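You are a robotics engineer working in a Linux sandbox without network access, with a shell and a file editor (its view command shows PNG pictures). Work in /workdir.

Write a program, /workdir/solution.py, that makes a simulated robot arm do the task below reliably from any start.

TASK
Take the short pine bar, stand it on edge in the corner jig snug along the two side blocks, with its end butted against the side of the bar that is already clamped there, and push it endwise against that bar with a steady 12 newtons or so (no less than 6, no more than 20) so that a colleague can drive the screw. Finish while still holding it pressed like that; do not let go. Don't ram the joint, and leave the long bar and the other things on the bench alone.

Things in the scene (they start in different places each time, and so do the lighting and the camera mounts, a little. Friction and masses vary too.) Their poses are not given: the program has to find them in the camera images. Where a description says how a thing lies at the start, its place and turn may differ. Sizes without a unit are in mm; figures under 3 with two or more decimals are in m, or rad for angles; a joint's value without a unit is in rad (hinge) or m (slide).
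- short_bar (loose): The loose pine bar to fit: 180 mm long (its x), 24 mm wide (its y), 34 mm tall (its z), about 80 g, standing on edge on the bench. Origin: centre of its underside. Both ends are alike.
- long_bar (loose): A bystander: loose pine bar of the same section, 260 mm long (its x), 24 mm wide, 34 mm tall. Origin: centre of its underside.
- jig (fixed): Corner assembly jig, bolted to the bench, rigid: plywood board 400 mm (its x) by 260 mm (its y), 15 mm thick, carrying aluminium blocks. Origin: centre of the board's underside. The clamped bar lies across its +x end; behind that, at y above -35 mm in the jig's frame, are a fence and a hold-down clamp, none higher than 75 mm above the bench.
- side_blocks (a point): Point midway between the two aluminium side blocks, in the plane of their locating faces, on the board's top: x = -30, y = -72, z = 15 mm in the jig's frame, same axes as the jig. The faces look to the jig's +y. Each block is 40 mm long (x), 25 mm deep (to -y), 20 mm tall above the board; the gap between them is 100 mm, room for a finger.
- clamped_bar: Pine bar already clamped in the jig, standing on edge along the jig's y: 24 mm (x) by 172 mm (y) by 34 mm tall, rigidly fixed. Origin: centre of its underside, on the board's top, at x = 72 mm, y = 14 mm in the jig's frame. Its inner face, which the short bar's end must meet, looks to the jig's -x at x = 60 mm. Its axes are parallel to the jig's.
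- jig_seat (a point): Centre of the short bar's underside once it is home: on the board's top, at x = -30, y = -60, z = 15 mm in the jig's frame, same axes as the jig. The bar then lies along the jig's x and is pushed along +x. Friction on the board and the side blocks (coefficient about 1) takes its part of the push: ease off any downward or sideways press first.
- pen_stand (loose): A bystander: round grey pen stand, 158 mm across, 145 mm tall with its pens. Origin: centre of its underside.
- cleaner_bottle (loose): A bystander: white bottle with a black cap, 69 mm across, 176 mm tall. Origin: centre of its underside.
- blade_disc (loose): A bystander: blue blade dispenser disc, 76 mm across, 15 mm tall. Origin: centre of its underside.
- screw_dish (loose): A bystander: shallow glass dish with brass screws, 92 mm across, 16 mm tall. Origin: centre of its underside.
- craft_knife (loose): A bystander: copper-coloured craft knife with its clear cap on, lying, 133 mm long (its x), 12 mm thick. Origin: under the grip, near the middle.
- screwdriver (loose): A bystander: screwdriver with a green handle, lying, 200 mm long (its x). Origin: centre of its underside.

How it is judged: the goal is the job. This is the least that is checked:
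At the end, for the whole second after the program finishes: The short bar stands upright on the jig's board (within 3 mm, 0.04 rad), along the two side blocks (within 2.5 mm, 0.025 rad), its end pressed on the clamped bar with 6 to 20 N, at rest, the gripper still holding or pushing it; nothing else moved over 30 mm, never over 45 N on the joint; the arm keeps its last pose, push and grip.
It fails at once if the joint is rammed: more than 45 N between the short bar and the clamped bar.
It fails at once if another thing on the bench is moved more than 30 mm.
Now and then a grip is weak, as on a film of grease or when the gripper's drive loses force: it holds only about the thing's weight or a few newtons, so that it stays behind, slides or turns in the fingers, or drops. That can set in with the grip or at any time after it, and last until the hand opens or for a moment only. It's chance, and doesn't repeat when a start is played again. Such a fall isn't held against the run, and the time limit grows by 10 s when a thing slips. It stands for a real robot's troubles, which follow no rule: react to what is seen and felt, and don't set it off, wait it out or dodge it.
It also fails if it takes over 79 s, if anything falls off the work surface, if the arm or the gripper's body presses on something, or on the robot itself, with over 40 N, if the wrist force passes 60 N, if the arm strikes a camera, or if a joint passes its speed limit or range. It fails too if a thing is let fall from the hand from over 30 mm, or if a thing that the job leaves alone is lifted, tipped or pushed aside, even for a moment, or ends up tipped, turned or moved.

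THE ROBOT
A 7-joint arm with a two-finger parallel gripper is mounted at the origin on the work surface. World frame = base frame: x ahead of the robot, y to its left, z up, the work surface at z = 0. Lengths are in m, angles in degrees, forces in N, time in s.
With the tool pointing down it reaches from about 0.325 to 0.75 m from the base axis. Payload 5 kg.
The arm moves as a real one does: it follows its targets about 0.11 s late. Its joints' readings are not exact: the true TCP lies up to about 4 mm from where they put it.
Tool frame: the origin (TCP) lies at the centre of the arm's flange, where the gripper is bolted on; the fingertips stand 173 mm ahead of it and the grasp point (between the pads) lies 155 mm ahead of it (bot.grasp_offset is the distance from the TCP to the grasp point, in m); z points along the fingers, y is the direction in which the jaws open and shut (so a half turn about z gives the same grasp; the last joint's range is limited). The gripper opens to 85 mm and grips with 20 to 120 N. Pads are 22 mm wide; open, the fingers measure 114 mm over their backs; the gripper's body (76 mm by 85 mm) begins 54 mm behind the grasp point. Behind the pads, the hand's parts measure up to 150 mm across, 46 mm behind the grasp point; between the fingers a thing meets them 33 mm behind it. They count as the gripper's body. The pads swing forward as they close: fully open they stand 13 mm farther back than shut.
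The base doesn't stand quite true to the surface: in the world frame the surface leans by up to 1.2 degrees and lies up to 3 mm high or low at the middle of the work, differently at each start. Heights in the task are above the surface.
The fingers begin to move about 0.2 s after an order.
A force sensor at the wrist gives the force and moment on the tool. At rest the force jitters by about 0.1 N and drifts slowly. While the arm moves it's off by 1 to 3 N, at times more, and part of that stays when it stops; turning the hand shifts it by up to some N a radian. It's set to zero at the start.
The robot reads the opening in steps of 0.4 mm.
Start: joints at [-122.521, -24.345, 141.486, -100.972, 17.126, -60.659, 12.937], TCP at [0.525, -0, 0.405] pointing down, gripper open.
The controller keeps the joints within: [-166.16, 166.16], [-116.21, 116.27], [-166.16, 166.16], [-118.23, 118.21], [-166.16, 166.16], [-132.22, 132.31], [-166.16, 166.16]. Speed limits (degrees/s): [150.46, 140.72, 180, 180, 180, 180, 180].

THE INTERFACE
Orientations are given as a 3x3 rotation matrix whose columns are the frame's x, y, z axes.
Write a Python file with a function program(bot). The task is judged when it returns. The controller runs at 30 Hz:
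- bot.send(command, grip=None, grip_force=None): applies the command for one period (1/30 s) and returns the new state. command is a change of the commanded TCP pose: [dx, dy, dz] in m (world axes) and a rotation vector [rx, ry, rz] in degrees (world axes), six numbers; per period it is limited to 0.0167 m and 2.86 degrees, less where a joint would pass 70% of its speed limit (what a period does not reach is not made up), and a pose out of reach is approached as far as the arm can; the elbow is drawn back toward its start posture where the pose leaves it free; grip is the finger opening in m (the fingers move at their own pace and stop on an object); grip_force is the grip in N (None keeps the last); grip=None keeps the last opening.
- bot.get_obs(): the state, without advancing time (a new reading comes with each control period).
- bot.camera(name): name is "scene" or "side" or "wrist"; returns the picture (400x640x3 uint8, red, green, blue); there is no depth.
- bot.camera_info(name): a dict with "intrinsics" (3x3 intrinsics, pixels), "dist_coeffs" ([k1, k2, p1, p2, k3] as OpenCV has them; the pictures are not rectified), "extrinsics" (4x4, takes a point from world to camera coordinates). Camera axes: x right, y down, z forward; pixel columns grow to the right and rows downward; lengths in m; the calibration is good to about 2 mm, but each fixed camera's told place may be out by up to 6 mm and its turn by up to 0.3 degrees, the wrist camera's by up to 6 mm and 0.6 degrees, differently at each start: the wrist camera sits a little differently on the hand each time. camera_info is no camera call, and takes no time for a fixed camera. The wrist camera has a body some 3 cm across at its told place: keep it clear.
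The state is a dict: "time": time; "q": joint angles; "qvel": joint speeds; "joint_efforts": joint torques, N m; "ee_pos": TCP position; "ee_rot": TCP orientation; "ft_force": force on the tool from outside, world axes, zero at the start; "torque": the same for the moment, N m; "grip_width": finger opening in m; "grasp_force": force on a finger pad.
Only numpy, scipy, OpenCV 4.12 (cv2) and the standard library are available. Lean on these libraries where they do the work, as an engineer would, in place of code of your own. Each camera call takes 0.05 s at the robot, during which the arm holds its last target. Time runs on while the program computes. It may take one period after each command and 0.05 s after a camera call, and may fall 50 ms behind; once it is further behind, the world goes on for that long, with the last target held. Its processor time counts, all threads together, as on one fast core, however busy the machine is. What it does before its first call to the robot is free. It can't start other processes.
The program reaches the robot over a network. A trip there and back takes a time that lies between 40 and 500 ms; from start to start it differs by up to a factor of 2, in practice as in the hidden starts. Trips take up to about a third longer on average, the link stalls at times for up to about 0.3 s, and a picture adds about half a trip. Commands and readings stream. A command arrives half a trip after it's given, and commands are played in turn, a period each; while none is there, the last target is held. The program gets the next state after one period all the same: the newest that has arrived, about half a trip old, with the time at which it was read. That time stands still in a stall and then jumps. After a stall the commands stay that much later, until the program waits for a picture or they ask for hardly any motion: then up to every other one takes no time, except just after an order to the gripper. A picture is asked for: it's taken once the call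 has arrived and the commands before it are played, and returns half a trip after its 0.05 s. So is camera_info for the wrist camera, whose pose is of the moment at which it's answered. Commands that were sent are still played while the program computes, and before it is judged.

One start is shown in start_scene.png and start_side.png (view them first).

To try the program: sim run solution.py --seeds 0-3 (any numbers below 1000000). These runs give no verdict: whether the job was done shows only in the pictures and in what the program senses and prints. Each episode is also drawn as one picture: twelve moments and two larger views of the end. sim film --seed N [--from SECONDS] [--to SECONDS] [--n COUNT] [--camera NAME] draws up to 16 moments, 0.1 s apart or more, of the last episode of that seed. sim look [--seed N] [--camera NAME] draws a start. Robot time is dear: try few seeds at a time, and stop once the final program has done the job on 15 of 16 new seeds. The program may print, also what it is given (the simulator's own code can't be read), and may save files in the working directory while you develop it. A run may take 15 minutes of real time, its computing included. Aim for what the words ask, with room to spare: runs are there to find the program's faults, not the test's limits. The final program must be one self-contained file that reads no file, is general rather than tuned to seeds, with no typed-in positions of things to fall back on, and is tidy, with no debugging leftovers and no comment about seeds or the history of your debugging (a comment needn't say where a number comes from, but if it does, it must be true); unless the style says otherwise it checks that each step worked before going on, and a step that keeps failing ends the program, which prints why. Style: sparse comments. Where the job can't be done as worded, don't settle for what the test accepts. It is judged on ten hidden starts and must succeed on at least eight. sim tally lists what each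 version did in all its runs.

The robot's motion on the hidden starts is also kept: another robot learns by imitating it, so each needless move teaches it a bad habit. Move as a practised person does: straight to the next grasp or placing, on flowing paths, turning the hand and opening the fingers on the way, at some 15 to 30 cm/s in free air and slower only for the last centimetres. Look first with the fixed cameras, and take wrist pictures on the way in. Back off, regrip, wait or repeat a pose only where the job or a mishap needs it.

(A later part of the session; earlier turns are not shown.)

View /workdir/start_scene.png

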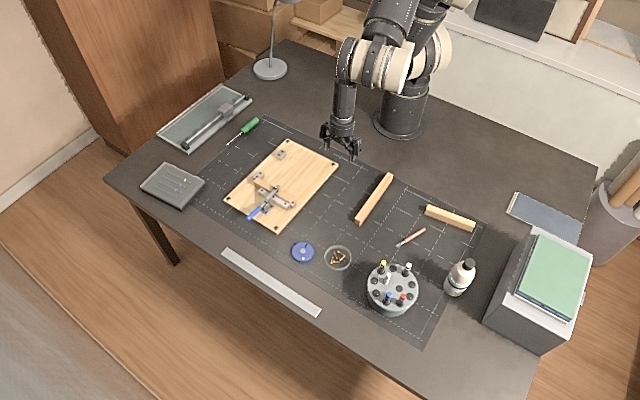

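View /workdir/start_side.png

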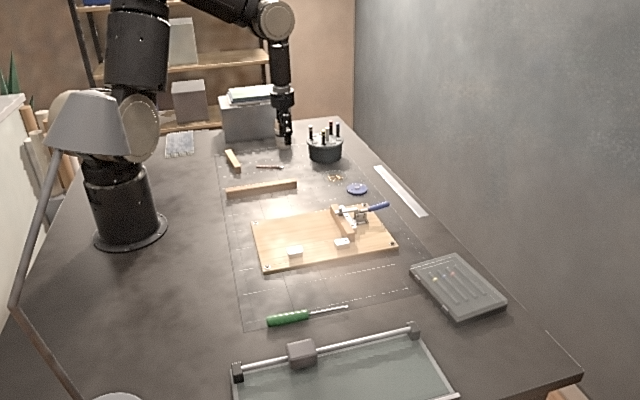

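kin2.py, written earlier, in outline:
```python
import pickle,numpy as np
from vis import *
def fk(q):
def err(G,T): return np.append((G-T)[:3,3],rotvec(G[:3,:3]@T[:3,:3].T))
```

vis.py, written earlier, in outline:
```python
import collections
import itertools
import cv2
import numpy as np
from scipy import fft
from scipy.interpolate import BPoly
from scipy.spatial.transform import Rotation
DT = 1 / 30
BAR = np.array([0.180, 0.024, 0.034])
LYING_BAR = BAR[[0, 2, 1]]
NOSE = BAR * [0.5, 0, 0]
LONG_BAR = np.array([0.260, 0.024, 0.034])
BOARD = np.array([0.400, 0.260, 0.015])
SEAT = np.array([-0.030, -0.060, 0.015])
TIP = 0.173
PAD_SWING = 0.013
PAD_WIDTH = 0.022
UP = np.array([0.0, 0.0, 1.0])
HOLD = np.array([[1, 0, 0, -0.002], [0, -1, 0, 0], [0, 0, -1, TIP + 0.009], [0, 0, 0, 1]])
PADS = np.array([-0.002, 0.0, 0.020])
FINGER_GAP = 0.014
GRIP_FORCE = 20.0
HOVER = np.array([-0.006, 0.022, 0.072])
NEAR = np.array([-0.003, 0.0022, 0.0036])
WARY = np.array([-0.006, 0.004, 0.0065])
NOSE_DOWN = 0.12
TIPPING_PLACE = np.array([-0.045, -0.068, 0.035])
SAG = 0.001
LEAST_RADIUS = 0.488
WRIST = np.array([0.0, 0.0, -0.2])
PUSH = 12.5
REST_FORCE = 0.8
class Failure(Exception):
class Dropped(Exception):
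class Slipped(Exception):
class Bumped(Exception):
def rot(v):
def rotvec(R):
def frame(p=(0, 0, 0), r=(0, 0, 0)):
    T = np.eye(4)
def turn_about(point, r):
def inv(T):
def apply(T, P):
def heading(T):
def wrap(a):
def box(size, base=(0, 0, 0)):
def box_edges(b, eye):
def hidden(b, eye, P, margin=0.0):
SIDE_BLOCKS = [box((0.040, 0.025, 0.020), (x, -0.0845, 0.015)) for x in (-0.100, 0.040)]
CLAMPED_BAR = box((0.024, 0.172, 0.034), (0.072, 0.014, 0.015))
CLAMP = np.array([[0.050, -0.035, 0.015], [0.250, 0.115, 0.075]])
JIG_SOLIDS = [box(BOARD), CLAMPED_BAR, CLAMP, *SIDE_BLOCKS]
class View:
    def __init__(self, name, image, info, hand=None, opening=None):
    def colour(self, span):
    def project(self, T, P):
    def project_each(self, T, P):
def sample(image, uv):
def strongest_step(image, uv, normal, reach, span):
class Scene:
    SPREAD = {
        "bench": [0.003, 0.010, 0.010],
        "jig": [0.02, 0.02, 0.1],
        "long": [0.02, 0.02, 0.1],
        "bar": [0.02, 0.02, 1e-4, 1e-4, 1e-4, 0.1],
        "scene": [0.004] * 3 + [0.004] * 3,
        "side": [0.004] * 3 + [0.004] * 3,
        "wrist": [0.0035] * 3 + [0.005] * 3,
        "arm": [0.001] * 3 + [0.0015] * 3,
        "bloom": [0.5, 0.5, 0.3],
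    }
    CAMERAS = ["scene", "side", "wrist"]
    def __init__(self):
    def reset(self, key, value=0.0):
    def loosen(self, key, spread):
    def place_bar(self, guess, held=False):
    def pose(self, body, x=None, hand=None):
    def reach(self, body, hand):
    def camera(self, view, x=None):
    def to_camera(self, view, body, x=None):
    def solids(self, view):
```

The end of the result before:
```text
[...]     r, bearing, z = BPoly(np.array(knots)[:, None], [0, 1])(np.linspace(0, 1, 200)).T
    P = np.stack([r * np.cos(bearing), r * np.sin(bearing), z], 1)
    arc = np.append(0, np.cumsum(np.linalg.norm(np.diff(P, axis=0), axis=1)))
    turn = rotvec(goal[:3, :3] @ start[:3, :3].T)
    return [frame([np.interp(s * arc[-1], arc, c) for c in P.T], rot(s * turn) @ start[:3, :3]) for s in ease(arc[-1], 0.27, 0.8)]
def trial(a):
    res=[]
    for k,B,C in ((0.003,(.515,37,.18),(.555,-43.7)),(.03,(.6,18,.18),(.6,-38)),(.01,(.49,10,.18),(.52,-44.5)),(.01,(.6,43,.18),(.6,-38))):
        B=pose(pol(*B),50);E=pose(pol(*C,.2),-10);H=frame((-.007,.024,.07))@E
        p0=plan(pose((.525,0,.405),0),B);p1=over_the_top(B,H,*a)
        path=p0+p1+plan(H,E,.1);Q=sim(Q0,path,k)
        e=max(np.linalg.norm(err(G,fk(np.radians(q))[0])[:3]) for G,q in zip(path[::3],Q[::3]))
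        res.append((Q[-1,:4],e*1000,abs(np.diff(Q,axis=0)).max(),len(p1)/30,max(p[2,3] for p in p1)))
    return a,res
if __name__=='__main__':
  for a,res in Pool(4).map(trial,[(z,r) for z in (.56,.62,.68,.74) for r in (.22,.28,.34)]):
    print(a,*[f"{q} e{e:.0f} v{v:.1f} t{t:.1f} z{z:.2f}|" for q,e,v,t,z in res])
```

```bash
cd /workdir; cat > sw5.py <<'E'
from kin2 import *
import glob,os,sys
from multiprocessing import Pool
LIM=np.radians([166.16,116.2,166.16,118.2,166.16,132.2,166.16]);VM=np.radians([150,140,180,180,180,180,180])*.7/30
def stepq(q,G,k,lam,mode,cap):
    q1=q.copy()
    for i in range(3):
        T,J=fk(q1);Jp=J.T@np.linalg.inv(J@J.T+lam*np.eye(6))
        d=Jp@err(G,T)
        if i==0 or mode&1:
            n=np.linalg.svd(J)[2][-1];e=Q0-q1
            if mode&2: e=e*[1,1,1,1,1,1,0]
            if mode&4: e=e*[0,0,1,0,0,0,0]
            if mode&8: e=e*[1,1,1,0,0,0,0]
            d=d+n*np.clip(k*(n@e),-cap,cap)
        hit=abs(q1+d)>LIM
        if hit.any():
            d0=np.where(hit,np.clip(q1+d,-LIM,LIM)-q1,0);J2=J*~hit
            d=d0+J2.T@np.linalg.solve(J2@J2.T+1e-3*np.eye(6),err(G,T)-J@d0)
        q1=np.clip(q1+d,-LIM,LIM)
    return q1
def sim(q,path,*a):
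    out=[]
    for G in path: q=stepq(q,G,*a);out.append(q)
    return np.degrees(out)
LL=[pickle.load(open(f'd/e{f}.pkl','rb'))[0][:-1][:n] for f,n in ((648,290),(35096,400),(56604,330),(4154,330))]
def ev(a):
    r=[]
    for L in LL:
        Qm=np.array([l[1]['q'] for l in L]);Q=sim(Q0,[l[2] for l in L],*a)
        from scipy.spatial import cKDTree
        r.append(cKDTree(Q).query(Qm)[0].mean())
    return sum(r),a,np.round(r,1).tolist()
if __name__=='__main__':
    A=[(k,1e-4,m,c) for k in (.003,.01,.03,.1,.3) for m in (0,2,4,8) for c in (.002,.005,.012,1)]
    for r in sorted(Pool(4).map(ev,A))[:12]: print(r)
    L=LL[0];Q=sim(Q0,[l[2] for l in L],.02,1e-4,0,1)
    for i in range(170,280,6): print(i,Q[i-10],np.array(L[i][1]['q']))
E
OMP_NUM_THREADS=1 python sw5.py
```

```text
(np.float64(24.621903358004076), (0.03, 0.0001, 2, 1), [11.6, 5.7, 2.5, 4.8])
(np.float64(24.636726108862185), (0.03, 0.0001, 2, 0.012), [11.6, 5.7, 2.5, 4.8])
(np.float64(26.555340311911827), (0.03, 0.0001, 8, 1), [12.2, 9.6, 2.0, 2.7])
(np.float64(26.55608105280236), (0.03, 0.0001, 8, 0.012), [12.2, 9.6, 2.0, 2.7])
(np.float64(28.101948402558058), (0.03, 0.0001, 8, 0.005), [12.4, 10.9, 2.2, 2.7])
(np.float64(29.970267071962013), (0.1, 0.0001, 8, 0.012), [13.0, 10.2, 4.9, 2.0])
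(np.float64(32.907718663983914), (0.1, 0.0001, 8, 1), [12.9, 10.9, 7.1, 2.0])
(np.float64(34.65423207559308), (0.03, 0.0001, 2, 0.002), [14.6, 10.8, 4.9, 4.4])
(np.float64(34.77641684509028), (0.1, 0.0001, 2, 0.002), [14.5, 10.6, 4.8, 4.8])
(np.float64(34.98900510157413), (0.3, 0.0001, 2, 0.002), [14.6, 10.6, 4.8, 5.0])
(np.float64(35.21276320811529), (0.3, 0.0001, 8, 0.012), [14.5, 10.8, 6.8, 3.2])
(np.float64(35.270658136326816), (0.1, 0.0001, 8, 0.002), [14.4, 13.5, 4.7, 2.6])
170 [-119.  -26.  157.  -89.   12.  -67.  -30.] [-111.  -30.  144.  -89.   20.  -67.  -38.]
176 [-120.  -22.  155.  -90.   10.  -71.  -29.] [-111.  -25.  141.  -90.   18.  -70.  -37.]
182 [-121.  -18.  153.  -90.    9.  -74.  -28.] [-112.  -21.  138.  -91.   16.  -73.  -36.]
188 [-122.  -13.  151.  -91.    7.  -78.  -27.] [-112.  -16.  135.  -92.   13.  -77.  -35.]
194 [-123.   -9.  149.  -92.    5.  -81.  -27.] [-111.  -11.  132.  -93.    9.  -80.  -33.]
200 [-125.   -4.  148.  -92.    3.  -85.  -25.] [-109.   -3.  129.  -94.    3.  -85.  -28.]
206 [-126.    0.  147.  -92.    1.  -88.  -24.] [-111.    6.  134.  -95.   -3.  -89.  -23.]
212 [-129.    5.  147.  -92.   -2.  -92.  -23.] [-118.   10.  139.  -94.   -5.  -93.  -20.]
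218 [-132.    9.  147.  -92.   -4.  -95.  -22.] [-125.   12.  143.  -93.   -6.  -97.  -20.]
224 [-136.   12.  147.  -92.   -6.  -98.  -23.] [-127.   13.  144.  -93.   -6.  -97.  -20.]
230 [-139.   14.  146.  -93.   -7. -100.  -24.] [-138.   15.  146.  -93.   -7. -100.  -23.]
236 [-143.   16.  143.  -94.   -9.  -99.  -27.] [-144.   14.  145.  -93.   -7.  -99.  -27.]
242 [-143.   15.  135.  -96.  -10.  -95.  -31.] [-149.   12.  140.  -95.   -7.  -95.  -33.]
248 [-135.   14.  119.  -99.  -12.  -89.  -34.] [-149.    3.  124.  -96.    0.  -86.  -45.]
254 [-121.   21.  105. -101.  -20.  -85.  -28.] [-160.  -15.  125.  -95.   12.  -78.  -55.]
260 [-111.   28.   98. -103.  -27.  -83.  -20.] [-166.  -30.  120.  -93.   28.  -74.  -65.]
266 [-103.   33.   93. -104.  -33.  -80.  -12.] [-166.  -43.  115.  -93.   39.  -72.  -68.]
272 [ -97.   38.   88. -105.  -39.  -78.   -4.] [-166.  -50.  115.  -93.   47.  -70.  -67.]
278 [ -91.   43.   83. -106.  -44.  -75.    3.] [-166.  -55.  118.  -92.   52.  -67.  -64.]
```

```bash
cd /workdir; cat > idn2.py <<'E'
from kin2 import *
import glob,os
np.set_printoptions(precision=3,suppress=True,linewidth=200)
rows=[]
for f in sorted(glob.glob('d/e*.pkl'),key=os.path.getmtime)[-45:]:
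    L=pickle.load(open(f,'rb'))[0][:-1]
    t=np.array([l[1]['time'] for l in L]);Q=np.radians([l[1]['q'] for l in L]);mv=np.array([np.linalg.norm(err(L[i][2],L[i-1][2])) for i in range(len(L))])
    for i in range(20,len(L)-12,6):
        dt=t[i+6]-t[i]
        if abs(dt-.2)>.03 or np.ptp(np.diff(t[i-15:i+6]))>.12: continue
        q=(Q[i]+Q[i+6])/2
        if (abs(np.degrees(q))>[160,110,160,114,160,125,160]).any(): continue
        J=fk(q)[1];n=np.linalg.svd(J)[2][-1];n*=np.sign(n[4]+1e-9) 
        rows.append((n,(Q[i+6]-Q[i])/dt,q,mv[i-14:i-2].mean()*30,f))
N,V,Q,M=[np.array([r[k] for r in rows]) for k in range(4)]
s=(N*V).sum(1);e=Q0-Q
for name,sel in (('moving',M>.08),('slow',(M<.02)&(M>.0005)),('still',M<.0005)):
    print(name,sel.sum(),s[sel].std())
    for fn,X in (('k',(N*e).sum(1)[:,None]),('kj',N*e),('kj+c',np.hstack([N*e,N])),('k*speed',((N*e).sum(1)*M)[:,None]),('kj+w',np.hstack([N*e,(N*V)[:,[0,1,3,4,5,6]]])),('k+w',np.hstack([(N*e).sum(1)[:,None],(N*V)[:,[0,1,3,4,5,6]]]))):
        c=np.linalg.lstsq(X[sel],s[sel],rcond=None)[0];print('  ',fn,c,round((s[sel]-X[sel]@c).std(),4))
import cv2
im=np.full((600,1200,3),255,'u1')
x=(N*e).sum(1)
for a,b,m,q in zip(x,s,M,Q): cv2.circle(im,(int(600+a*500),int(300-b*900)),2,(0,0,255) if m>.08 else (255,0,0) if m>.0005 else (0,160,0),-1)
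cv2.line(im,(600,0),(600,600),0);cv2.line(im,(0,300),(1200,300),0);cv2.imwrite('pics/a.png',im)
E
python idn2.py
```

View /workdir/pics/a.png

```text
moving 694 0.07931816358531052
   k [0.004] 0.0793
   kj [0.034 0.298 0.313 1.61  0.484 1.498 0.002] 0.0381
   kj+c [ 0.034  0.033  0.842  2.011  1.462  3.084 -0.002  0.341 -0.898 -0.092  1.061 -0.152 -0.79   0.755] 0.033
   k*speed [0.053] 0.0788
   kj+w [ 0.063  0.152  0.106  0.465  0.358  1.235 -0.007  0.281 -0.179 -0.272  0.689  1.024  0.315] 0.0294
   k+w [-0.02   0.631 -0.62   1.106  1.315  1.644  0.601] 0.0432
slow 630 0.018692048301878792
   k [-0.034] 0.0164
   kj [ 0.044  0.047  0.013  0.928 -0.04  -0.294 -0.038] 0.0116
   kj+c [-0.042 -1.093 -0.804  7.146  0.966 -0.864 -0.054  0.772  1.459  0.076 -0.875  0.607 -1.768  0.411] 0.0078
   k*speed [-6.094] 0.0164
   kj+w [ 0.005  0.03   0.001 -0.02  -0.017 -0.012 -0.001  1.578 -0.039  2.526  1.415  2.642  1.189] 0.0013
   k+w [-0.001  1.531 -0.151  2.804  1.495  2.618  1.136] 0.0014
still 181 0.003253158373729955
   k [0.] 0.0033
   kj [-0.007 -0.041  0.004  0.026  0.04   0.074  0.004] 0.0031
   kj+c [-0.078  0.133 -0.539  0.368  0.1   -0.014 -0.019 -0.483  0.084  0.261 -3.42   0.462  0.05  -0.443] 0.003
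   k*speed [-5.606] 0.0033
   kj+w [ 0.002  0.001 -0.001  0.01  -0.001 -0.01  -0.001  2.225  0.9    1.491  1.358  2.046  0.99 ] 0.0002
   k+w [-0.     2.104  0.954  2.265  1.329  1.868  1.044] 0.0002
```

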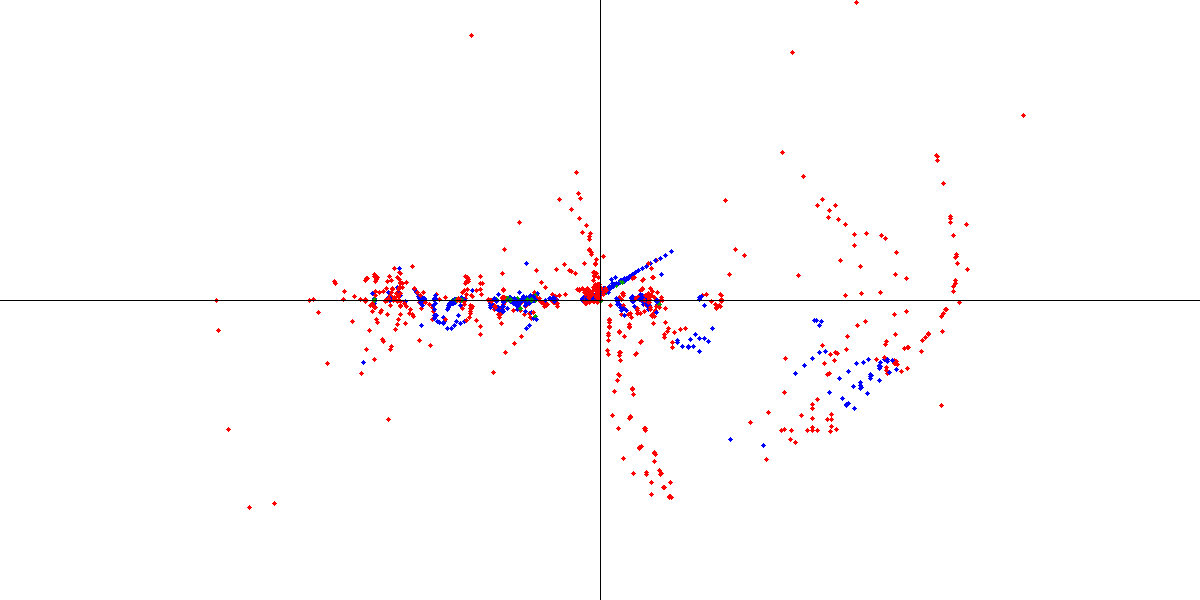

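```bash
cd /workdir; cat >> idn2.py <<'E'
LIM=np.radians([166.16,116.2,166.16,118.2,166.16,132.2,166.16])
print()
for sel,name in ((M<.02,'slow'),(M>=0,'all')):
  R=[]
  for p in (1,2,3):
    for kind in ('abs','rel'):
      for m in np.arange(.05,1.0,.025):
        h=np.maximum(abs(Q)-(LIM-m),0)/m if kind=='abs' else np.maximum(abs(Q)/LIM-(1-m),0)/m
        X=np.stack([(N*e).sum(1),(N*-np.sign(Q)*h**p).sum(1)],1)
        c=np.linalg.lstsq(X[sel],s[sel],rcond=None)[0];R.append((round((s[sel]-X[sel]@c).std(),4),p,kind,round(m,3),c))
  print(name,s[sel].std(),*sorted(R,key=lambda r:r[0])[:5],sep='\n')
E
python idn2.py | tail -14
```

```text
slow
0.01657833571936867
(np.float64(0.0146), 1, 'rel', np.float64(0.65), array([-0.041, -0.009]))
(np.float64(0.0146), 1, 'rel', np.float64(0.675), array([-0.042, -0.009]))
(np.float64(0.0146), 1, 'rel', np.float64(0.7), array([-0.042, -0.009]))
(np.float64(0.0146), 1, 'rel', np.float64(0.725), array([-0.041, -0.009]))
(np.float64(0.0146), 1, 'rel', np.float64(0.75), array([-0.041, -0.009]))
all
0.05345129296506119
(np.float64(0.0526), 1, 'abs', np.float64(0.225), array([-0.009,  0.026]))
(np.float64(0.0526), 1, 'abs', np.float64(0.25), array([-0.009,  0.022]))
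(np.float64(0.0526), 1, 'rel', np.float64(0.075), array([-0.009,  0.028]))
(np.float64(0.0526), 2, 'abs', np.float64(0.15), array([-0.008,  0.611]))
(np.float64(0.0526), 2, 'abs', np.float64(0.175), array([-0.008,  0.21 ]))
```

```bash
cd /workdir; cat > idn3.py <<'E'
exec(open('idn2.py').read().split("for name,sel")[0].replace("[160,110,160,114,160,125,160]","[165,110,165,117.5,160,125,160]"))
F=np.array([r[4] for r in rows]);np.set_printoptions(precision=2,floatmode='fixed',sign=' ')
for f in dict.fromkeys(F):
    i=np.where((F==f)&(M<.01))[0]
    if len(i)>8:
      for j in (i[len(i)//4],i[-2]): print(f[2:8],np.degrees(Q[j]).round().astype(int),N[j],f"x {N[j]@e[j]:.3f} s {s[j]:.4f} M {M[j]:.4f}")
E
python idn3.py | awk 'NR%1==0' | head -70
```

```text
e2690. [-158  -56  146  -94   42  -43  -16] [ 0.18 -0.25 -0.48  0.06  0.61 -0.21 -0.50] x -0.452 s 0.0001 M 0.0015
e2690. [-158  -56  146  -93   42  -43  -16] [ 0.18 -0.25 -0.48  0.05  0.61 -0.21 -0.50] x -0.451 s -0.0001 M 0.0001
e10127 [-165  -50  158  -96   29  -40  -18] [ 0.24 -0.19 -0.48  0.04  0.61 -0.12 -0.53] x -0.149 s 0.0027 M 0.0015
e10127 [-165  -51  157  -95   30  -41  -19] [ 0.23 -0.20 -0.48  0.05  0.61 -0.12 -0.53] x -0.182 s 0.0000 M 0.0000
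e42457 [-163  -51  155  -97   33  -40  -21] [ 0.22 -0.21 -0.48  0.05  0.61 -0.14 -0.54] x -0.264 s 0.0011 M 0.0015
e42457 [-163  -53  153  -94   34  -42  -22] [ 0.22 -0.21 -0.49  0.05  0.61 -0.15 -0.52] x -0.301 s 0.0000 M 0.0000
e45672 [-161  -58  151  -79   32  -51  -32] [ 0.20 -0.22 -0.54  0.04  0.63 -0.14 -0.45] x -0.417 s 0.0002 M 0.0015
e45672 [-162  -61  151  -76   32  -51  -31] [ 0.20 -0.22 -0.54  0.04  0.63 -0.14 -0.44] x -0.423 s 0.0000 M 0.0001
e42854 [-127  -47  150 -114   44  -31   -5] [ 0.17 -0.22 -0.42  0.07  0.59 -0.21 -0.59] x -0.352 s 0.0013 M 0.0072
e42854 [-145  -45  152 -114   40  -31  -17] [ 0.18 -0.22 -0.42  0.07  0.59 -0.18 -0.60] x -0.376 s 0.0032 M 0.0064
e9869. [-157  -48  153 -105   34  -36  -20] [ 0.21 -0.21 -0.45  0.06  0.60 -0.15 -0.57] x -0.298 s -0.0041 M 0.0015
e9869. [-158  -48  154 -104   34  -36  -19] [ 0.21 -0.21 -0.45  0.06  0.60 -0.15 -0.56] x -0.287 s 0.0001 M 0.0000
e35096 [ -86   49   68 -115  -55  -58   24] [ 0.37 -0.28 -0.62  0.14  0.34  0.41 -0.32] x -0.167 s 0.0063 M 0.0015
e35096 [ -85   50   68 -113  -55  -58   23] [ 0.37 -0.27 -0.62  0.15  0.35  0.41 -0.32] x -0.188 s 0.0002 M 0.0000
e21083 [-164  -52  152  -95   35  -42  -24] [ 0.21 -0.22 -0.49  0.05  0.61 -0.16 -0.52] x -0.333 s 0.0006 M 0.0035
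e21083 [-150  -43  155 -107   31  -37  -11] [ 0.23 -0.20 -0.47  0.05  0.59 -0.13 -0.57] x -0.161 s -0.0079 M 0.0010
e44474 [-163  -55  147  -91   38  -48  -28] [ 0.20 -0.26 -0.51  0.05  0.60 -0.19 -0.49] x -0.485 s 0.0009 M 0.0015
e44474 [-164  -56  147  -91   41  -46  -30] [ 0.19 -0.25 -0.50  0.05  0.61 -0.20 -0.49] x -0.529 s 0.0001 M 0.0000
e48679 [-163  -55  147  -90   37  -49  -27] [ 0.20 -0.26 -0.52  0.05  0.60 -0.18 -0.49] x -0.464 s 0.0012 M 0.0015
e48679 [-164  -56  147  -91   40  -46  -30] [ 0.19 -0.25 -0.50  0.05  0.61 -0.20 -0.49] x -0.516 s -0.0001 M 0.0000
e3828. [-163  -45  159 -108   28  -33  -28] [ 0.23 -0.18 -0.44  0.06  0.61 -0.11 -0.58] x -0.249 s 0.0079 M 0.0015
e3828. [-163  -46  158 -107   29  -34  -29] [ 0.23 -0.18 -0.44  0.06  0.61 -0.11 -0.58] x -0.263 s 0.0001 M 0.0001
e8973. [-138 -102   91 -117  101  -94  -77] [-0.14 -0.51 -0.49  0.03  0.24 -0.65  0.01] x -1.866 s -0.0001 M 0.0030
e8973. [-138 -102   91 -117  101  -94  -76] [-0.14 -0.51 -0.49  0.03  0.25 -0.65  0.01] x -1.870 s -0.0000 M 0.0000
e24497 [-156  -43  157 -108   27  -36   -3] [ 0.24 -0.19 -0.46  0.05  0.59 -0.10 -0.57] x -0.003 s 0.0092 M 0.0015
e24497 [-158  -46  158 -105   28  -35   -4] [ 0.23 -0.19 -0.46  0.05  0.60 -0.11 -0.57] x -0.026 s 0.0001 M 0.0001
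e3649. [-162  -55  147  -97   38  -48  -22] [ 0.20 -0.27 -0.50  0.05  0.58 -0.18 -0.51] x -0.439 s 0.0002 M 0.0015
e3649. [-162  -55  147  -96   38  -49  -22] [ 0.20 -0.27 -0.50  0.05  0.58 -0.19 -0.51] x -0.445 s 0.0001 M 0.0000
e4154. [-160  -59  149  -84   37  -52  -10] [ 0.20 -0.25 -0.53  0.04  0.61 -0.18 -0.46] x -0.330 s -0.0005 M 0.0037
e4154. [-160  -59  149  -82   37  -53   -9] [ 0.20 -0.25 -0.54  0.04  0.61 -0.17 -0.46] x -0.332 s 0.0000 M 0.0000
e47745 [-147  -47  153 -112   38  -38  -10] [ 0.21 -0.24 -0.46  0.05  0.56 -0.17 -0.58] x -0.278 s 0.0000 M 0.0015
e47745 [-148  -48  153 -111   38  -39  -10] [ 0.22 -0.24 -0.47  0.05  0.57 -0.17 -0.57] x -0.276 s 0.0001 M 0.0000
e36155 [-161  -54  154  -90   28  -45  -36] [ 0.22 -0.21 -0.50  0.05  0.61 -0.12 -0.51] x -0.385 s 0.0014 M 0.0020
e36155 [-162  -53  154  -92   30  -42  -38] [ 0.22 -0.21 -0.49  0.05  0.62 -0.13 -0.52] x -0.402 s -0.0000 M 0.0001
e6577. [-165  -57  149  -89   37  -46  -44] [ 0.20 -0.24 -0.50  0.05  0.61 -0.18 -0.49] x -0.590 s 0.0005 M 0.0030
e6577. [-165  -57  149  -88   37  -46  -44] [ 0.20 -0.24 -0.51  0.05  0.61 -0.18 -0.49] x -0.589 s -0.0000 M 0.0000
e41674 [-160  -59  148  -84   38  -52  -10] [ 0.20 -0.25 -0.53  0.04  0.61 -0.18 -0.46] x -0.357 s 0.0002 M 0.0015
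e41674 [-160  -60  148  -82   38  -53  -10] [ 0.20 -0.25 -0.54  0.04  0.61 -0.18 -0.45] x -0.358 s -0.0002 M 0.0000
e16580 [-165  -56  150  -89   36  -45  -43] [ 0.20 -0.23 -0.50  0.05  0.61 -0.17 -0.49] x -0.561 s 0.0037 M 0.0015
e16580 [-165  -57  149  -88   38  -46  -44] [ 0.20 -0.24 -0.50  0.05  0.61 -0.18 -0.49] x -0.592 s 0.0001 M 0.0000
e48976 [-157  -48  159  -99   25  -36   -1] [ 0.24 -0.17 -0.46  0.05  0.62 -0.10 -0.55] x 0.030 s 0.0157 M 0.0015
e48976 [-157  -50  159  -98   26  -38   -3] [ 0.23 -0.18 -0.47  0.05  0.62 -0.10 -0.55] x -0.007 s 0.0001 M 0.0000
e49014 [-156  -48  159 -101   26  -36   -2] [ 0.23 -0.18 -0.45  0.05  0.62 -0.10 -0.56] x -0.009 s 0.0045 M 0.0015
e49014 [-157  -49  158  -98   26  -37   -3] [ 0.23 -0.18 -0.46  0.05  0.62 -0.10 -0.55] x -0.015 s -0.0000 M 0.0003
e15397 [-158  -52  159  -92   27  -41  -18] [ 0.24 -0.18 -0.49  0.04  0.62 -0.10 -0.52] x -0.142 s 0.0009 M 0.0004
e15397 [-158  -52  159  -91   26  -42  -18] [ 0.24 -0.18 -0.50  0.04  0.62 -0.10 -0.51] x -0.141 s 0.0001 M 0.0000
e1883. [-156  -49  159 -100   25  -36   -1] [ 0.23 -0.17 -0.46  0.05  0.62 -0.10 -0.56] x 0.016 s 0.0078 M 0.0017
e1883. [-157  -49  158  -98   26  -37   -3] [ 0.23 -0.18 -0.46  0.05  0.62 -0.10 -0.55] x -0.012 s 0.0000 M 0.0000
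e8771. [-165  -56  150  -91   37  -45  -45] [ 0.20 -0.24 -0.50  0.05  0.61 -0.18 -0.50] x -0.587 s 0.0028 M 0.0015
e8771. [-164  -57  148  -89   39  -46  -46] [ 0.19 -0.25 -0.50  0.05  0.61 -0.19 -0.49] x -0.644 s -0.0000 M 0.0001
e56729 [-150  -43  160 -115   26  -37  -10] [ 0.26 -0.20 -0.47  0.04  0.56 -0.08 -0.59] x -0.067 s 0.0264 M 0.0012
e56729 [-149  -44  158 -114   28  -38  -12] [ 0.25 -0.21 -0.47  0.05  0.56 -0.09 -0.58] x -0.130 s 0.0038 M 0.0002
e59360 [-163  -45  158 -109   29  -32  -29] [ 0.22 -0.18 -0.44  0.06  0.61 -0.12 -0.59] x -0.272 s 0.0070 M 0.0077
e59360 [-163  -46  158 -108   29  -33  -30] [ 0.22 -0.18 -0.44  0.06  0.61 -0.12 -0.58] x -0.280 s -0.0001 M 0.0001
e44548 [-158  -51  159  -92   26  -42  -18] [ 0.24 -0.18 -0.50  0.04  0.62 -0.10 -0.52] x -0.139 s 0.0000 M 0.0015
e44548 [-158  -52  159  -91   26  -42  -18] [ 0.24 -0.18 -0.50  0.04  0.62 -0.10 -0.51] x -0.138 s -0.0000 M 0.0000
e27599 [-148  -45  156 -114   36  -35   -8] [ 0.22 -0.21 -0.45  0.05  0.57 -0.15 -0.59] x -0.181 s 0.0004 M 0.0015
e27599 [-149  -45  156 -113   36  -36   -8] [ 0.22 -0.22 -0.46  0.05  0.57 -0.15 -0.59] x -0.178 s 0.0001 M 0.0000
e28983 [-149  -43  159 -115   28  -37  -11] [ 0.25 -0.21 -0.47  0.05  0.56 -0.09 -0.59] x -0.116 s 0.0095 M 0.0008
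e28983 [-149  -44  158 -114   29  -38  -12] [ 0.25 -0.21 -0.47  0.05  0.57 -0.10 -0.59] x -0.145 s 0.0001 M 0.0001
e39234 [-162  -50  155 -101   34  -37  -24] [ 0.21 -0.20 -0.46  0.05  0.61 -0.15 -0.55] x -0.308 s 0.0009 M 0.0015
e39234 [-163  -51  155  -99   34  -38  -24] [ 0.21 -0.20 -0.46  0.05  0.61 -0.15 -0.54] x -0.315 s -0.0002 M 0.0001
```

```bash
cd /workdir; cat > m2.py <<'E'
import numpy as np,pickle
from scipy.spatial.transform import Rotation as Ro
from kin2 import OFF,AX,Q0
LIM=np.radians([166.16,116.2,166.16,118.2,166.16,132.2,166.16])
K=np.array([[[0,-a[2],a[1]],[a[2],0,-a[0]],[-a[1],a[0],0]] for a in AX]);K2=K@K
def fkb(q):
    B=len(q);R=np.tile(np.eye(3),(B,1,1));p=np.zeros((B,3));A=[];P=[]
    for j in range(7):
        p=p+R@OFF[j];R=R@(np.eye(3)+np.sin(q[:,j,None,None])*K[j]+(1-np.cos(q[:,j,None,None]))*K2[j]);A.append(R@AX[j]);P.append(p)
    A=np.stack(A,1);P=np.stack(P,1)
    return p,R*[-1,-1,1],np.concatenate([np.cross(A,p[:,None]-P),A],2).transpose(0,2,1)
def errb(G,p,R):
    D=G[:,:3,:3]@R.transpose(0,2,1)
    return np.concatenate([G[:,:3,3]-p,np.stack([D[:,2,1]-D[:,1,2],D[:,0,2]-D[:,2,0],D[:,1,0]-D[:,0,1]],1)/2],1)
def simb(q,paths,P):
    # P: k, k_motion, repel, margin, drift, w1..w7 (pull weights)
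    out=[];E=[]
    for G in paths:
        for i in range(2):
            p,R,J=fkb(q);e=errb(G,p,R);Jt=J.transpose(0,2,1);Jp=Jt@np.linalg.inv(J@Jt+1e-4*np.eye(6));d=(Jp@e[...,None])[...,0]
            if i==0:
                m=np.linalg.norm(d,axis=1,keepdims=True)
                g=(P[:,0:1]+P[:,1:2]*m)*(Q0-q)*P[:,5:12]-P[:,2:3]*np.sign(q)*np.maximum(abs(q)-LIM+P[:,3:4],0)+P[:,4:5]*m*[0,0,1,0,0,0,0]
                d=d+g-(Jp@(J@g[...,None]))[...,0]
            hit=abs(q+d)>LIM
            if hit.any():
                d0=np.where(hit,np.clip(q+d,-LIM,LIM)-q,0);J2=J*~hit[:,None];J2t=J2.transpose(0,2,1)
                d2=d0+(J2t@np.linalg.solve(J2@J2t+1e-3*np.eye(6),(e[...,None]-J@d0[...,None])))[...,0]
                d=np.where(hit.any(1,keepdims=True),d2,d)
            q=np.clip(q+d,-LIM,LIM)
        out.append(q)
    return np.degrees(np.stack(out,1))
if __name__=='__main__':
    from scipy.spatial import cKDTree
    np.set_printoptions(precision=3,suppress=True,linewidth=200)
    LL=[pickle.load(open(f'd/e{f}.pkl','rb'))[0][:-1][:n] for f,n in ((648,290),(35096,400),(56604,330),(4154,330),(56729,330),(8973,430))]
    g=np.random.default_rng(0);lo=np.array([0,0,0,.05,0]+[0]*7);hi=np.array([.04,3,.3,.8,0]+[1]*7)
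    P=g.uniform(lo,hi,(200,12))
    for it in range(9):
        C=[]
        for L in LL:
            Qm=np.array([l[1]['q'] for l in L]);Q=simb(np.tile(Q0,(len(P),1)),[np.tile(l[2],(len(P),1,1)) for l in L],P)
            C.append([cKDTree(x).query(Qm[::3])[0].mean() for x in Q])
        C=np.array(C).T;o=np.argsort(C.sum(1))[:25];print(it,C[o[0]],P[o[0]],flush=True);best=P[o]
        P=np.vstack([best,np.clip(g.normal(best.mean(0),best.std(0)*1.2,(175,12)),lo,hi)])
    pickle.dump(best,open('d/models.pk','wb'))
E
python m2.py
```

```text
0 [11.115  4.3    3.54   1.724  3.479  3.129] [0.022 0.155 0.198 0.122 0.    0.403 0.664 0.82  0.854 0.387 0.98  0.139]
1 [11.115  4.3    3.54   1.724  3.479  3.129] [0.022 0.155 0.198 0.122 0.    0.403 0.664 0.82  0.854 0.387 0.98  0.139]
2 [11.267  4.411  3.289  1.705  2.78   2.935] [0.    1.779 0.231 0.14  0.    0.095 0.339 0.278 1.    0.598 0.489 0.121]
3 [1.433 1.823 1.619 2.194 4.261 5.56 ] [0.01  1.544 0.142 0.109 0.    0.04  0.273 0.536 0.    0.642 0.858 0.012]
4 [1.433 1.823 1.619 2.194 4.261 5.56 ] [0.01  1.544 0.142 0.109 0.    0.04  0.273 0.536 0.    0.642 0.858 0.012]
5 [1.433 1.823 1.619 2.194 4.261 5.56 ] [0.01  1.544 0.142 0.109 0.    0.04  0.273 0.536 0.    0.642 0.858 0.012]
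6 [1.533 1.213 3.064 1.934 1.812 4.374] [0.004 1.673 0.135 0.11  0.    0.    0.485 0.538 0.096 0.445 0.759 0.062]
7 [1.533 1.213 3.064 1.934 1.812 4.374] [0.004 1.673 0.135 0.11  0.    0.    0.485 0.538 0.096 0.445 0.759 0.062]
8 [1.533 1.213 3.064 1.934 1.812 4.374] [0.004 1.673 0.135 0.11  0.    0.    0.485 0.538 0.096 0.445 0.759 0.062]
```

```bash
cd /workdir; cat > m3.py <<'E'
from m2 import *
from vis import *
exec(open('arm.py').read())
from multiprocessing import Pool
np.set_printoptions(precision=2,suppress=True,linewidth=200)
MOD=pickle.load(open('d/models.pk','rb'))
def swap(start,goal,X):
    a,b=(np.array([np.hypot(*T[:2,3]),np.arctan2(T[1,3],T[0,3]),T[2,3]]) for T in (start,goal))
    knots=[a,a+.15*UP,a+.3*UP,*X.reshape(3,3),b+.15*UP,b]
    r,be,z=BPoly(np.array(knots)[:,None],[0,1])(np.linspace(0,1,200)).T
    P=np.stack([r*np.cos(be),r*np.sin(be),z],1);arc=np.append(0,np.cumsum(np.linalg.norm(np.diff(P,axis=0),axis=1)))
    turn=rotvec(goal[:3,:3]@start[:3,:3].T);s=ease(arc[-1],.27,.8)
    T=np.tile(np.eye(4),(len(s),1,1));T[:,:3,3]=np.stack([np.interp(s*arc[-1],arc,c) for c in P.T],1);T[:,:3,:3]=Rotation.from_rotvec(np.outer(s,turn)).as_matrix()@start[:3,:3]
    return T
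def stack(ps):
    n=max(map(len,ps));return np.stack([np.concatenate([p,np.repeat(np.array(p)[-1:],n-len(p),0)]) for p in ps],1)
def cases(n,seed,drift=.25):
    g=np.random.default_rng(seed);C=[];pre=[]
    Pp=lambda r,b,z,y:frame((r*np.cos(np.radians(b)),r*np.sin(np.radians(b)),z),(0,0,np.radians(y)))
    while len(C)<n:
        r,b,y,rs,bs,ys=g.uniform([.42,0,-90,.47,-47,-20],[.7,46,90,.66,-30,20])
        if bs>-38.5+80*(rs-.56): continue
        bar,seat=Pp(r,b,0,y),Pp(rs,bs,.015,ys);roll,hold=leaning_grasp(bar,seat);G=bar@roll@hold;H=frame(UP*.1)@G
        pre.append(plan(frame((.525,0,.405),HOLD[:3,:3]),H)+plan(H,G,.2));C.append((G,seat@frame(HOVER)@hold,seat@hold))
    P=MOD[g.integers(0,len(MOD),n)].copy();P[:,4]=g.uniform(-drift,drift,n)
    return C,P,np.radians(simb(np.tile(Q0,(n,1)),stack(pre),P)[:,-1])
CS=cases(48,0)
def ev(X,CS=CS):
    C,P,q=CS;ps=[swap(G,H,X) for G,H,E in C];Q=simb(q,stack(ps),P)
    ok=Q[:,-1,1]>15;v=(abs(np.diff(Q,axis=1))*30/[150,140,180,180,180,180,180]).max((1,2));t=np.mean([len(p) for p in ps])/30;top=np.mean([p[:,2,3].max() for p in ps])
    return (1-ok.mean())*20+np.maximum(v-.55,0).mean()*8+t*.35+top*2,X,(ok.mean(),np.percentile(v,[50,90]),t,top)
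if __name__=='__main__':
    X0=np.array([.36,-.3,.68,.36,-.85,.68,.45,-1.45,.66]);print(ev(X0))
    g=np.random.default_rng(0);lo=np.array([.05,-1.2,.4]*3);lo[[4,7]]=-2.2;hi=np.array([.8,1.2,1.]*3)
    X=np.vstack([X0,np.clip(g.normal(X0,[.13,.5,.1]*3,(119,9)),lo,hi)])
    with Pool(4) as p:
        for it in range(9):
            R=sorted(p.map(ev,X),key=lambda r:r[0])[:14];print(R[0],flush=True);B=np.array([r[1] for r in R])
            X=np.vstack([B,np.clip(g.multivariate_normal(B.mean(0),np.cov(B.T)*1.5+np.diag([.015,.05,.015]*3)**2,80),lo,hi)]).round(2)
    T=cases(200,1)
    for r in R[:4]: print('test',ev(r[1],T))
E
time OMP_NUM_THREADS=1 python m3.py
```

```text
(np.float64(13.350413687809375), array([ 0.36, -0.3 ,  0.68,  0.36, -0.85,  0.68,  0.45, -1.45,  0.66]), (np.float64(0.7083333333333334), array([1.02, 1.69]), np.float64(5.39375), np.float64(0.6105789033500812)))
(np.float64(5.7759757533850475), array([ 0.34,  0.28,  0.58,  0.4 , -0.93,  0.69,  0.49, -2.06,  0.55]), (np.float64(0.9375), array([0.56, 1.11]), np.float64(5.736111111111112), np.float64(0.5674615284380085)))
(np.float64(5.034638704482242), array([ 0.25,  0.36,  0.66,  0.48, -0.79,  0.8 ,  0.47, -2.2 ,  0.55]), (np.float64(0.9791666666666666), array([0.52, 1.21]), np.float64(6.0055555555555555), np.float64(0.6173032315466999)))
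(np.float64(4.5359003338429735), array([ 0.21, -0.62,  0.55,  0.39, -2.09,  0.73,  0.6 , -2.2 ,  0.54]), (np.float64(1.0), array([0.61, 0.9 ]), np.float64(6.777777777777778), np.float64(0.5684316909949473)))
(np.float64(4.436368950472742), array([ 0.22, -0.49,  0.52,  0.27, -2.2 ,  0.96,  0.69, -2.2 ,  0.44]), (np.float64(1.0), array([0.55, 0.85]), np.float64(6.95625), np.float64(0.6068725901614284)))
(np.float64(4.199488341916831), array([ 0.2 , -0.74,  0.54,  0.38, -2.12,  0.91,  0.71, -2.2 ,  0.4 ]), (np.float64(1.0), array([0.52, 0.84]), np.float64(7.020833333333333), np.float64(0.5889736333513267)))
(np.float64(4.176148481982129), array([ 0.2 , -0.65,  0.52,  0.42, -2.19,  0.92,  0.61, -2.2 ,  0.48]), (np.float64(1.0), array([0.52, 0.76]), np.float64(7.003472222222222), np.float64(0.6038379970965536)))
(np.float64(4.145246122248522), array([ 0.14, -0.9 ,  0.55,  0.51, -2.03,  1.  ,  0.58, -2.2 ,  0.46]), (np.float64(1.0), array([0.47, 0.78]), np.float64(7.044444444444445), np.float64(0.6299874782103182)))
(np.float64(4.145246122248522), array([ 0.14, -0.9 ,  0.55,  0.51, -2.03,  1.  ,  0.58, -2.2 ,  0.46]), (np.float64(1.0), array([0.47, 0.78]), np.float64(7.044444444444445), np.float64(0.6299874782103182)))
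(np.float64(4.062349895186153), array([ 0.22, -0.86,  0.54,  0.48, -2.2 ,  0.86,  0.53, -2.2 ,  0.66]), (np.float64(1.0), array([0.49, 0.67]), np.float64(7.154166666666667), np.float64(0.6327393082777303)))
test (np.float64(4.532591009689162), array([ 0.22, -0.86,  0.54,  0.48, -2.2 ,  0.86,  0.53, -2.2 ,  0.66]), (np.float64(1.0), array([0.53, 0.88]), np.float64(7.062), np.float64(0.6327188965560445)))
test (np.float64(4.418787763843857), array([ 0.2 , -0.83,  0.6 ,  0.46, -2.17,  0.88,  0.57, -2.2 ,  0.55]), (np.float64(1.0), array([0.53, 0.84]), np.float64(7.032), np.float64(0.62621069729589)))
test (np.float64(4.482011049427119), array([ 0.21, -0.78,  0.55,  0.49, -2.06,  0.89,  0.5 , -2.2 ,  0.57]), (np.float64(0.995), array([0.53, 0.86]), np.float64(6.864833333333333), np.float64(0.6221514416149087)))
test (np.float64(4.778938705330771), array([ 0.2 , -0.87,  0.65,  0.46, -2.03,  0.74,  0.5 , -2.2 ,  0.65]), (np.float64(0.99), array([0.53, 0.88]), np.float64(6.844666666666667), np.float64(0.619021267887196)))

real	0m56.494s
user	3m17.924s
sys	0m1.486s
```

```bash
cd /workdir; python - <<'E'
s=open('m3.py').read()
s=s.replace("knots=[a,a+.15*UP,a+.3*UP,*X.reshape(3,3),b+.15*UP,b]","knots=[a,a+.15*UP,a+.3*UP,*X.reshape(4,3),b+.1*UP,b]")
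s=s.replace("    return (1-ok.mean())*20+","    bm=np.mean([np.arctan2(p[:,1,3],p[:,0,3]).min() for p in ps]);ym=np.mean([p[:,1,3].min() for p in ps]);rm=np.mean([np.hypot(p[:,0,3],p[:,1,3]).min() for p in ps]);low=np.mean([max(0,.42-p[np.arctan2(p[:,1,3],p[:,0,3])<-.95,2,3].min(initial=1)) for p in ps])\n    return max(-1.1-bm,0)*20+max(.3-rm,0)*20+low*10+(1-ok.mean())*20+").replace("t,top)","t,top,bm,rm,low)")
s=s.replace("[.36,-.3,.68,.36,-.85,.68,.45,-1.45,.66]","[.34,.1,.62,.36,-.6,.68,.4,-1.4,.6,.45,-1.3,.45]").replace("[.05,-1.2,.4]*3);lo[[4,7]]=-2.2;hi=np.array([.8,1.2,1.]*3)","[.0,-2.2,.1]*4);hi=np.array([.9,1.5,1.]*4)").replace("[.13,.5,.1]*3,(119,9)","[.15,.5,.13]*4,(199,12)").replace("[.015,.05,.015]*3","[.02,.06,.02]*4").replace("range(9)","range(16)")
open('m3.py','w').write(s)
E
time OMP_NUM_THREADS=1 python m3.py | sed 's/np.float64//g' | tail -9
```

```text
((3.946713094963383), array([ 0.51,  1.11,  0.59,  0.35,  0.5 ,  0.42,  0.42, -1.07,  0.94,  0.47, -1.94,  0.61]), ((1.0), array([0.45, 0.68]), (6.25), (0.6207325547076125), (-1.0411470444018804), (0.44661575900506234), (0.01059269980435279)))
((3.946713094963383), array([ 0.51,  1.11,  0.59,  0.35,  0.5 ,  0.42,  0.42, -1.07,  0.94,  0.47, -1.94,  0.61]), ((1.0), array([0.45, 0.68]), (6.25), (0.6207325547076125), (-1.0411470444018804), (0.44661575900506234), (0.01059269980435279)))
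((3.946713094963383), array([ 0.51,  1.11,  0.59,  0.35,  0.5 ,  0.42,  0.42, -1.07,  0.94,  0.47, -1.94,  0.61]), ((1.0), array([0.45, 0.68]), (6.25), (0.6207325547076125), (-1.0411470444018804), (0.44661575900506234), (0.01059269980435279)))
((3.9347817403181713), array([ 0.57,  1.28,  0.53,  0.33,  0.47,  0.43,  0.38, -1.14,  0.97,  0.49, -1.9 ,  0.6 ]), ((1.0), array([0.45, 0.67]), (6.313194444444445), (0.6225695946344261), (-1.0398140066136417), (0.44400345076194564), (0.010038822688671267)))
((3.9251798724825315), array([ 0.55,  1.5 ,  0.65,  0.36,  0.05,  0.47,  0.38, -0.71,  0.91,  0.5 , -2.13,  0.62]), ((1.0), array([0.39, 0.55]), (6.538888888888889), (0.6330795241228793), (-1.0606745793298817), (0.45024720179074335), (0.01705319947731897)))
test ((5.39001823271864), array([ 0.55,  1.5 ,  0.65,  0.36,  0.05,  0.47,  0.38, -0.71,  0.91,  0.5 , -2.13,  0.62]), ((0.95), array([0.4 , 0.84]), (6.498), (0.6330661354400149), (-1.062729076356562), (0.4492942108876397), (0.01918745824202068)))
test ((5.682982632308573), array([ 0.57,  1.28,  0.53,  0.33,  0.47,  0.43,  0.38, -1.14,  0.97,  0.49, -1.9 ,  0.6 ]), ((0.945), array([0.5 , 0.96]), (6.275), (0.6225562044801092), (-1.0417987071563344), (0.44303502109470516), (0.012324915452989076)))
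test ((5.6375154509278484), array([ 0.46,  1.5 ,  0.62,  0.46, -0.06,  0.48,  0.33, -1.01,  0.92,  0.5 , -2.  ,  0.62]), ((0.95), array([0.46, 0.92]), (6.458333333333333), (0.634413737120931), (-1.0768953445879823), (0.44725752868466373), (0.016232615543967474)))
test ((5.572978871511035), array([ 0.51,  1.11,  0.59,  0.35,  0.5 ,  0.42,  0.42, -1.07,  0.94,  0.47, -1.94,  0.61]), ((0.95), array([0.49, 0.95]), (6.209833333333333), (0.6207198472761798), (-1.043135556977263), (0.44570678810484565), (0.013320317468655004)))

real	1m7.152s
user	4m5.929s
sys	0m2.562s
```

```bash
cd /workdir; sed -i 's/cases(48,0)/cases(160,0)/; s/hi=np.array(\[.9,1.5,1.\]\*4)/hi=np.array([.9,.9,1.]*4)/; s/\[.34,.1,.62,.36,-.6,.68,.4,-1.4,.6,.45,-1.3,.45\]/[.5,.8,.6,.35,.3,.5,.4,-1.,.9,.48,-1.9,.6]/; s/\[.15,.5,.13\]\*4/[.12,.3,.12]*4/; s/(1-ok.mean())\*20/(1-ok.mean())*40/; s/cases(200,1)/cases(400,1)/' m3.py; time OMP_NUM_THREADS=1 python m3.py | sed 's/np.float64//g' | tail -6
```

```text
((4.101879382721807), array([ 0.53,  0.9 ,  0.83,  0.46,  0.9 ,  0.44,  0.24, -1.03,  0.72,  0.55, -2.18,  0.91]), ((1.0), array([0.39, 0.73]), (6.709791666666666), (0.6573816207571948), (-1.0921603809024494), (0.443276982580581), (0.005222261449021985)))
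((4.097590366652858), array([ 0.49,  0.9 ,  0.57,  0.57,  0.88,  0.6 ,  0.14, -0.76,  0.76,  0.58, -2.09,  0.8 ]), ((1.0), array([0.43, 0.84]), (6.403125), (0.6502830535122215), (-1.0285469121658999), (0.44256380330198153), (0.005299462959397901)))
test ((6.2970300238809305), array([ 0.49,  0.9 ,  0.57,  0.57,  0.88,  0.6 ,  0.14, -0.76,  0.76,  0.58, -2.09,  0.8 ]), ((0.9525), array([0.49, 0.9 ]), (6.370166666666666), (0.6502750928325398), (-1.0297120234685995), (0.4414470099629829), (0.005932055867920021)))
test ((6.364369000394764), array([ 0.53,  0.9 ,  0.83,  0.46,  0.9 ,  0.44,  0.24, -1.03,  0.72,  0.55, -2.18,  0.91]), ((0.95), array([0.42, 0.82]), (6.672916666666667), (0.6573732009236752), (-1.093257609051519), (0.4422349047548576), (0.005896162918357051)))
test ((6.421511501412622), array([ 0.47,  0.83,  0.71,  0.58,  0.83,  0.5 ,  0.12, -0.65,  0.78,  0.59, -2.2 ,  0.88]), ((0.95), array([0.45, 0.85]), (6.502416666666666), (0.6678076683791943), (-1.0488354512723803), (0.4378026143409267), (0.005077393385435127)))
test ((6.166394609133125), array([ 0.51,  0.9 ,  0.72,  0.54,  0.9 ,  0.49,  0.14, -0.8 ,  0.7 ,  0.6 , -2.2 ,  0.87]), ((0.9575), array([0.47, 0.86]), (6.507499999999999), (0.6417957625039676), (-1.065962452710469), (0.4411154019863303), (0.006977426770773675)))

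real	2m35.201s
user	9m32.157s
sys	0m9.003s
```

```bash
cd /workdir; cat > m4.py <<'E'
exec(open('m3.py').read().split("if __name__")[0].replace("cases(160,0)","cases(400,1)"))
C,P,q=CS
X=np.array([.51,.9,.72,.54,.9,.49,.14,-.8,.7,.6,-2.2,.87])
ps=[swap(G,H,X) for G,H,E in C];Q=simb(q,stack([list(p)+plan(c[1],c[2],.1)+[c[2]]*30 for p,c in zip(ps,C)]),P)
np.set_printoptions(precision=0)
for i in np.where(Q[:,-1,1]<15)[0]:
    G,H,E=C[i];print(i,round(P[i,4],2),np.array([np.hypot(*G[:2,3])*1e3,np.degrees(np.arctan2(G[1,3],G[0,3])),np.degrees(heading(G)),np.hypot(*E[:2,3])*1e3,np.degrees(np.arctan2(E[1,3],E[0,3]))]),np.degrees(q[i]),Q[i,-1],Q[i,:,1].max().round())
p=ps[0];print(np.stack([np.hypot(p[:,0,3],p[:,1,3])*1e3,np.degrees(np.arctan2(p[:,1,3],p[:,0,3])),p[:,2,3]*1e3],1)[::12].T)
E
python m4.py
```

```text
24 0.22 [651.   3. -73. 651. -34.] [-140.  -60.  156.  -78.   28.  -48.   81.] [-166.  -83.  111.  -76.   77.  -71.  -53.] 8.0
27 0.09 [607.  29. -61. 490. -42.] [-116.  -57.  155.  -85.   47.  -47.   76.] [-165.  -53.  146. -111.   35.  -39.  -59.] 8.0
65 0.17 [501.  30. -84. 491. -43.] [-108.  -47.  157. -109.   53.  -31.   93.] [-166.  -55.  142. -110.   41.  -40.  -64.] 12.0
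81 0.25 [696.  41.  90. 649. -36.] [-108.  -63.  162.  -66.   19.  -54.  -38.] [-166.  -82.  111.  -79.   78.  -71.  -54.] 10.0
94 0.23 [465.   7.  36. 637. -35.] [-127.  -44.  163. -115.   30.  -31.  -22.] [-166.  -83.  112.  -77.   73.  -73.  -61.] 9.0
134 0.21 [607.   7.  16. 646. -32.] [-134.  -54.  160.  -89.   25.  -41.   -1.] [-166.  -71.  129.  -77.   58.  -59.  -62.] 11.0
147 0.24 [694.  28. -52. 623. -40.] [-118.  -64.  157.  -67.   26.  -54.   87.] [-166.  -86.  105.  -85.   85.  -75.  -81.] 9.0
148 0.01 [516.  12.  82. 494. -44.] [-122.  -47.  161. -109.   18.  -32.  -53.] [-166.  -59.  135. -109.   54.  -44.  -74.] 20.0
166 0.19 [678.  39. -65. 590. -41.] [-105.  -63.  155.  -71.   28.  -52.  110.] [-166.  -81.  110.  -92.   81.  -70.  -63.] 11.0
179 0.21 [451.  21.  33. 635. -43.] [-113.  -44.  162. -115.   32.  -35.   -9.] [-166.  -66.  137.  -84.   49.  -54.  -45.] 5.0
187 0.24 [684.  45. -31. 604. -39.] [-100.  -63.  155.  -70.   28.  -53.   81.] [-166.  -82.  110.  -87.   80.  -70.  -89.] 12.0
222 0.21 [680.  19. -51. 637. -46.] [-126.  -63.  156.  -70.   27.  -52.   76.] [-166.  -60.  138.  -91.   56.  -43.  -72.] 9.0
228 0.08 [668.  11. -54. 488. -46.] [-136.  -62.  157.  -70.   32.  -55.   67.] [-166.  -65.  128. -108.   65.  -51.  -69.] 13.0
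249 0.23 [674.  37.  59. 645. -36.] [-110.  -61.  160.  -73.   22.  -51.  -13.] [-166.  -82.  111.  -79.   78.  -71.  -59.] 9.0
305 0.19 [655.  36.  87. 493. -43.] [-108.  -62.  160.  -73.   15.  -58.  -35.] [-166.  -54.  143. -110.   39.  -39.  -66.] 16.0
319 0.25 [667.  20. -85. 656. -45.] [-123.  -62.  154.  -74.   30.  -51.  109.] [-166.  -60.  140.  -88.   53.  -43.  -56.] 7.0
380 0.14 [686.  26. -64. 617. -38.] [-119.  -64.  154.  -69.   29.  -53.   95.] [-166.  -82.  110.  -85.   80.  -70.  -84.] 10.0
[[564. 564. 560. 547. 520. 492. 471. 456. 449. 448. 458. 480. 524. 577. 608. 624. 630. 630.]
 [ 44.  44.  44.  44.  39.  28.  16.   3. -10. -24. -37. -50. -60. -60. -53. -46. -41. -41.]
 [182. 230. 333. 440. 529. 575. 602. 620. 633. 640. 641. 628. 584. 497. 417. 344. 282. 269.]]
```

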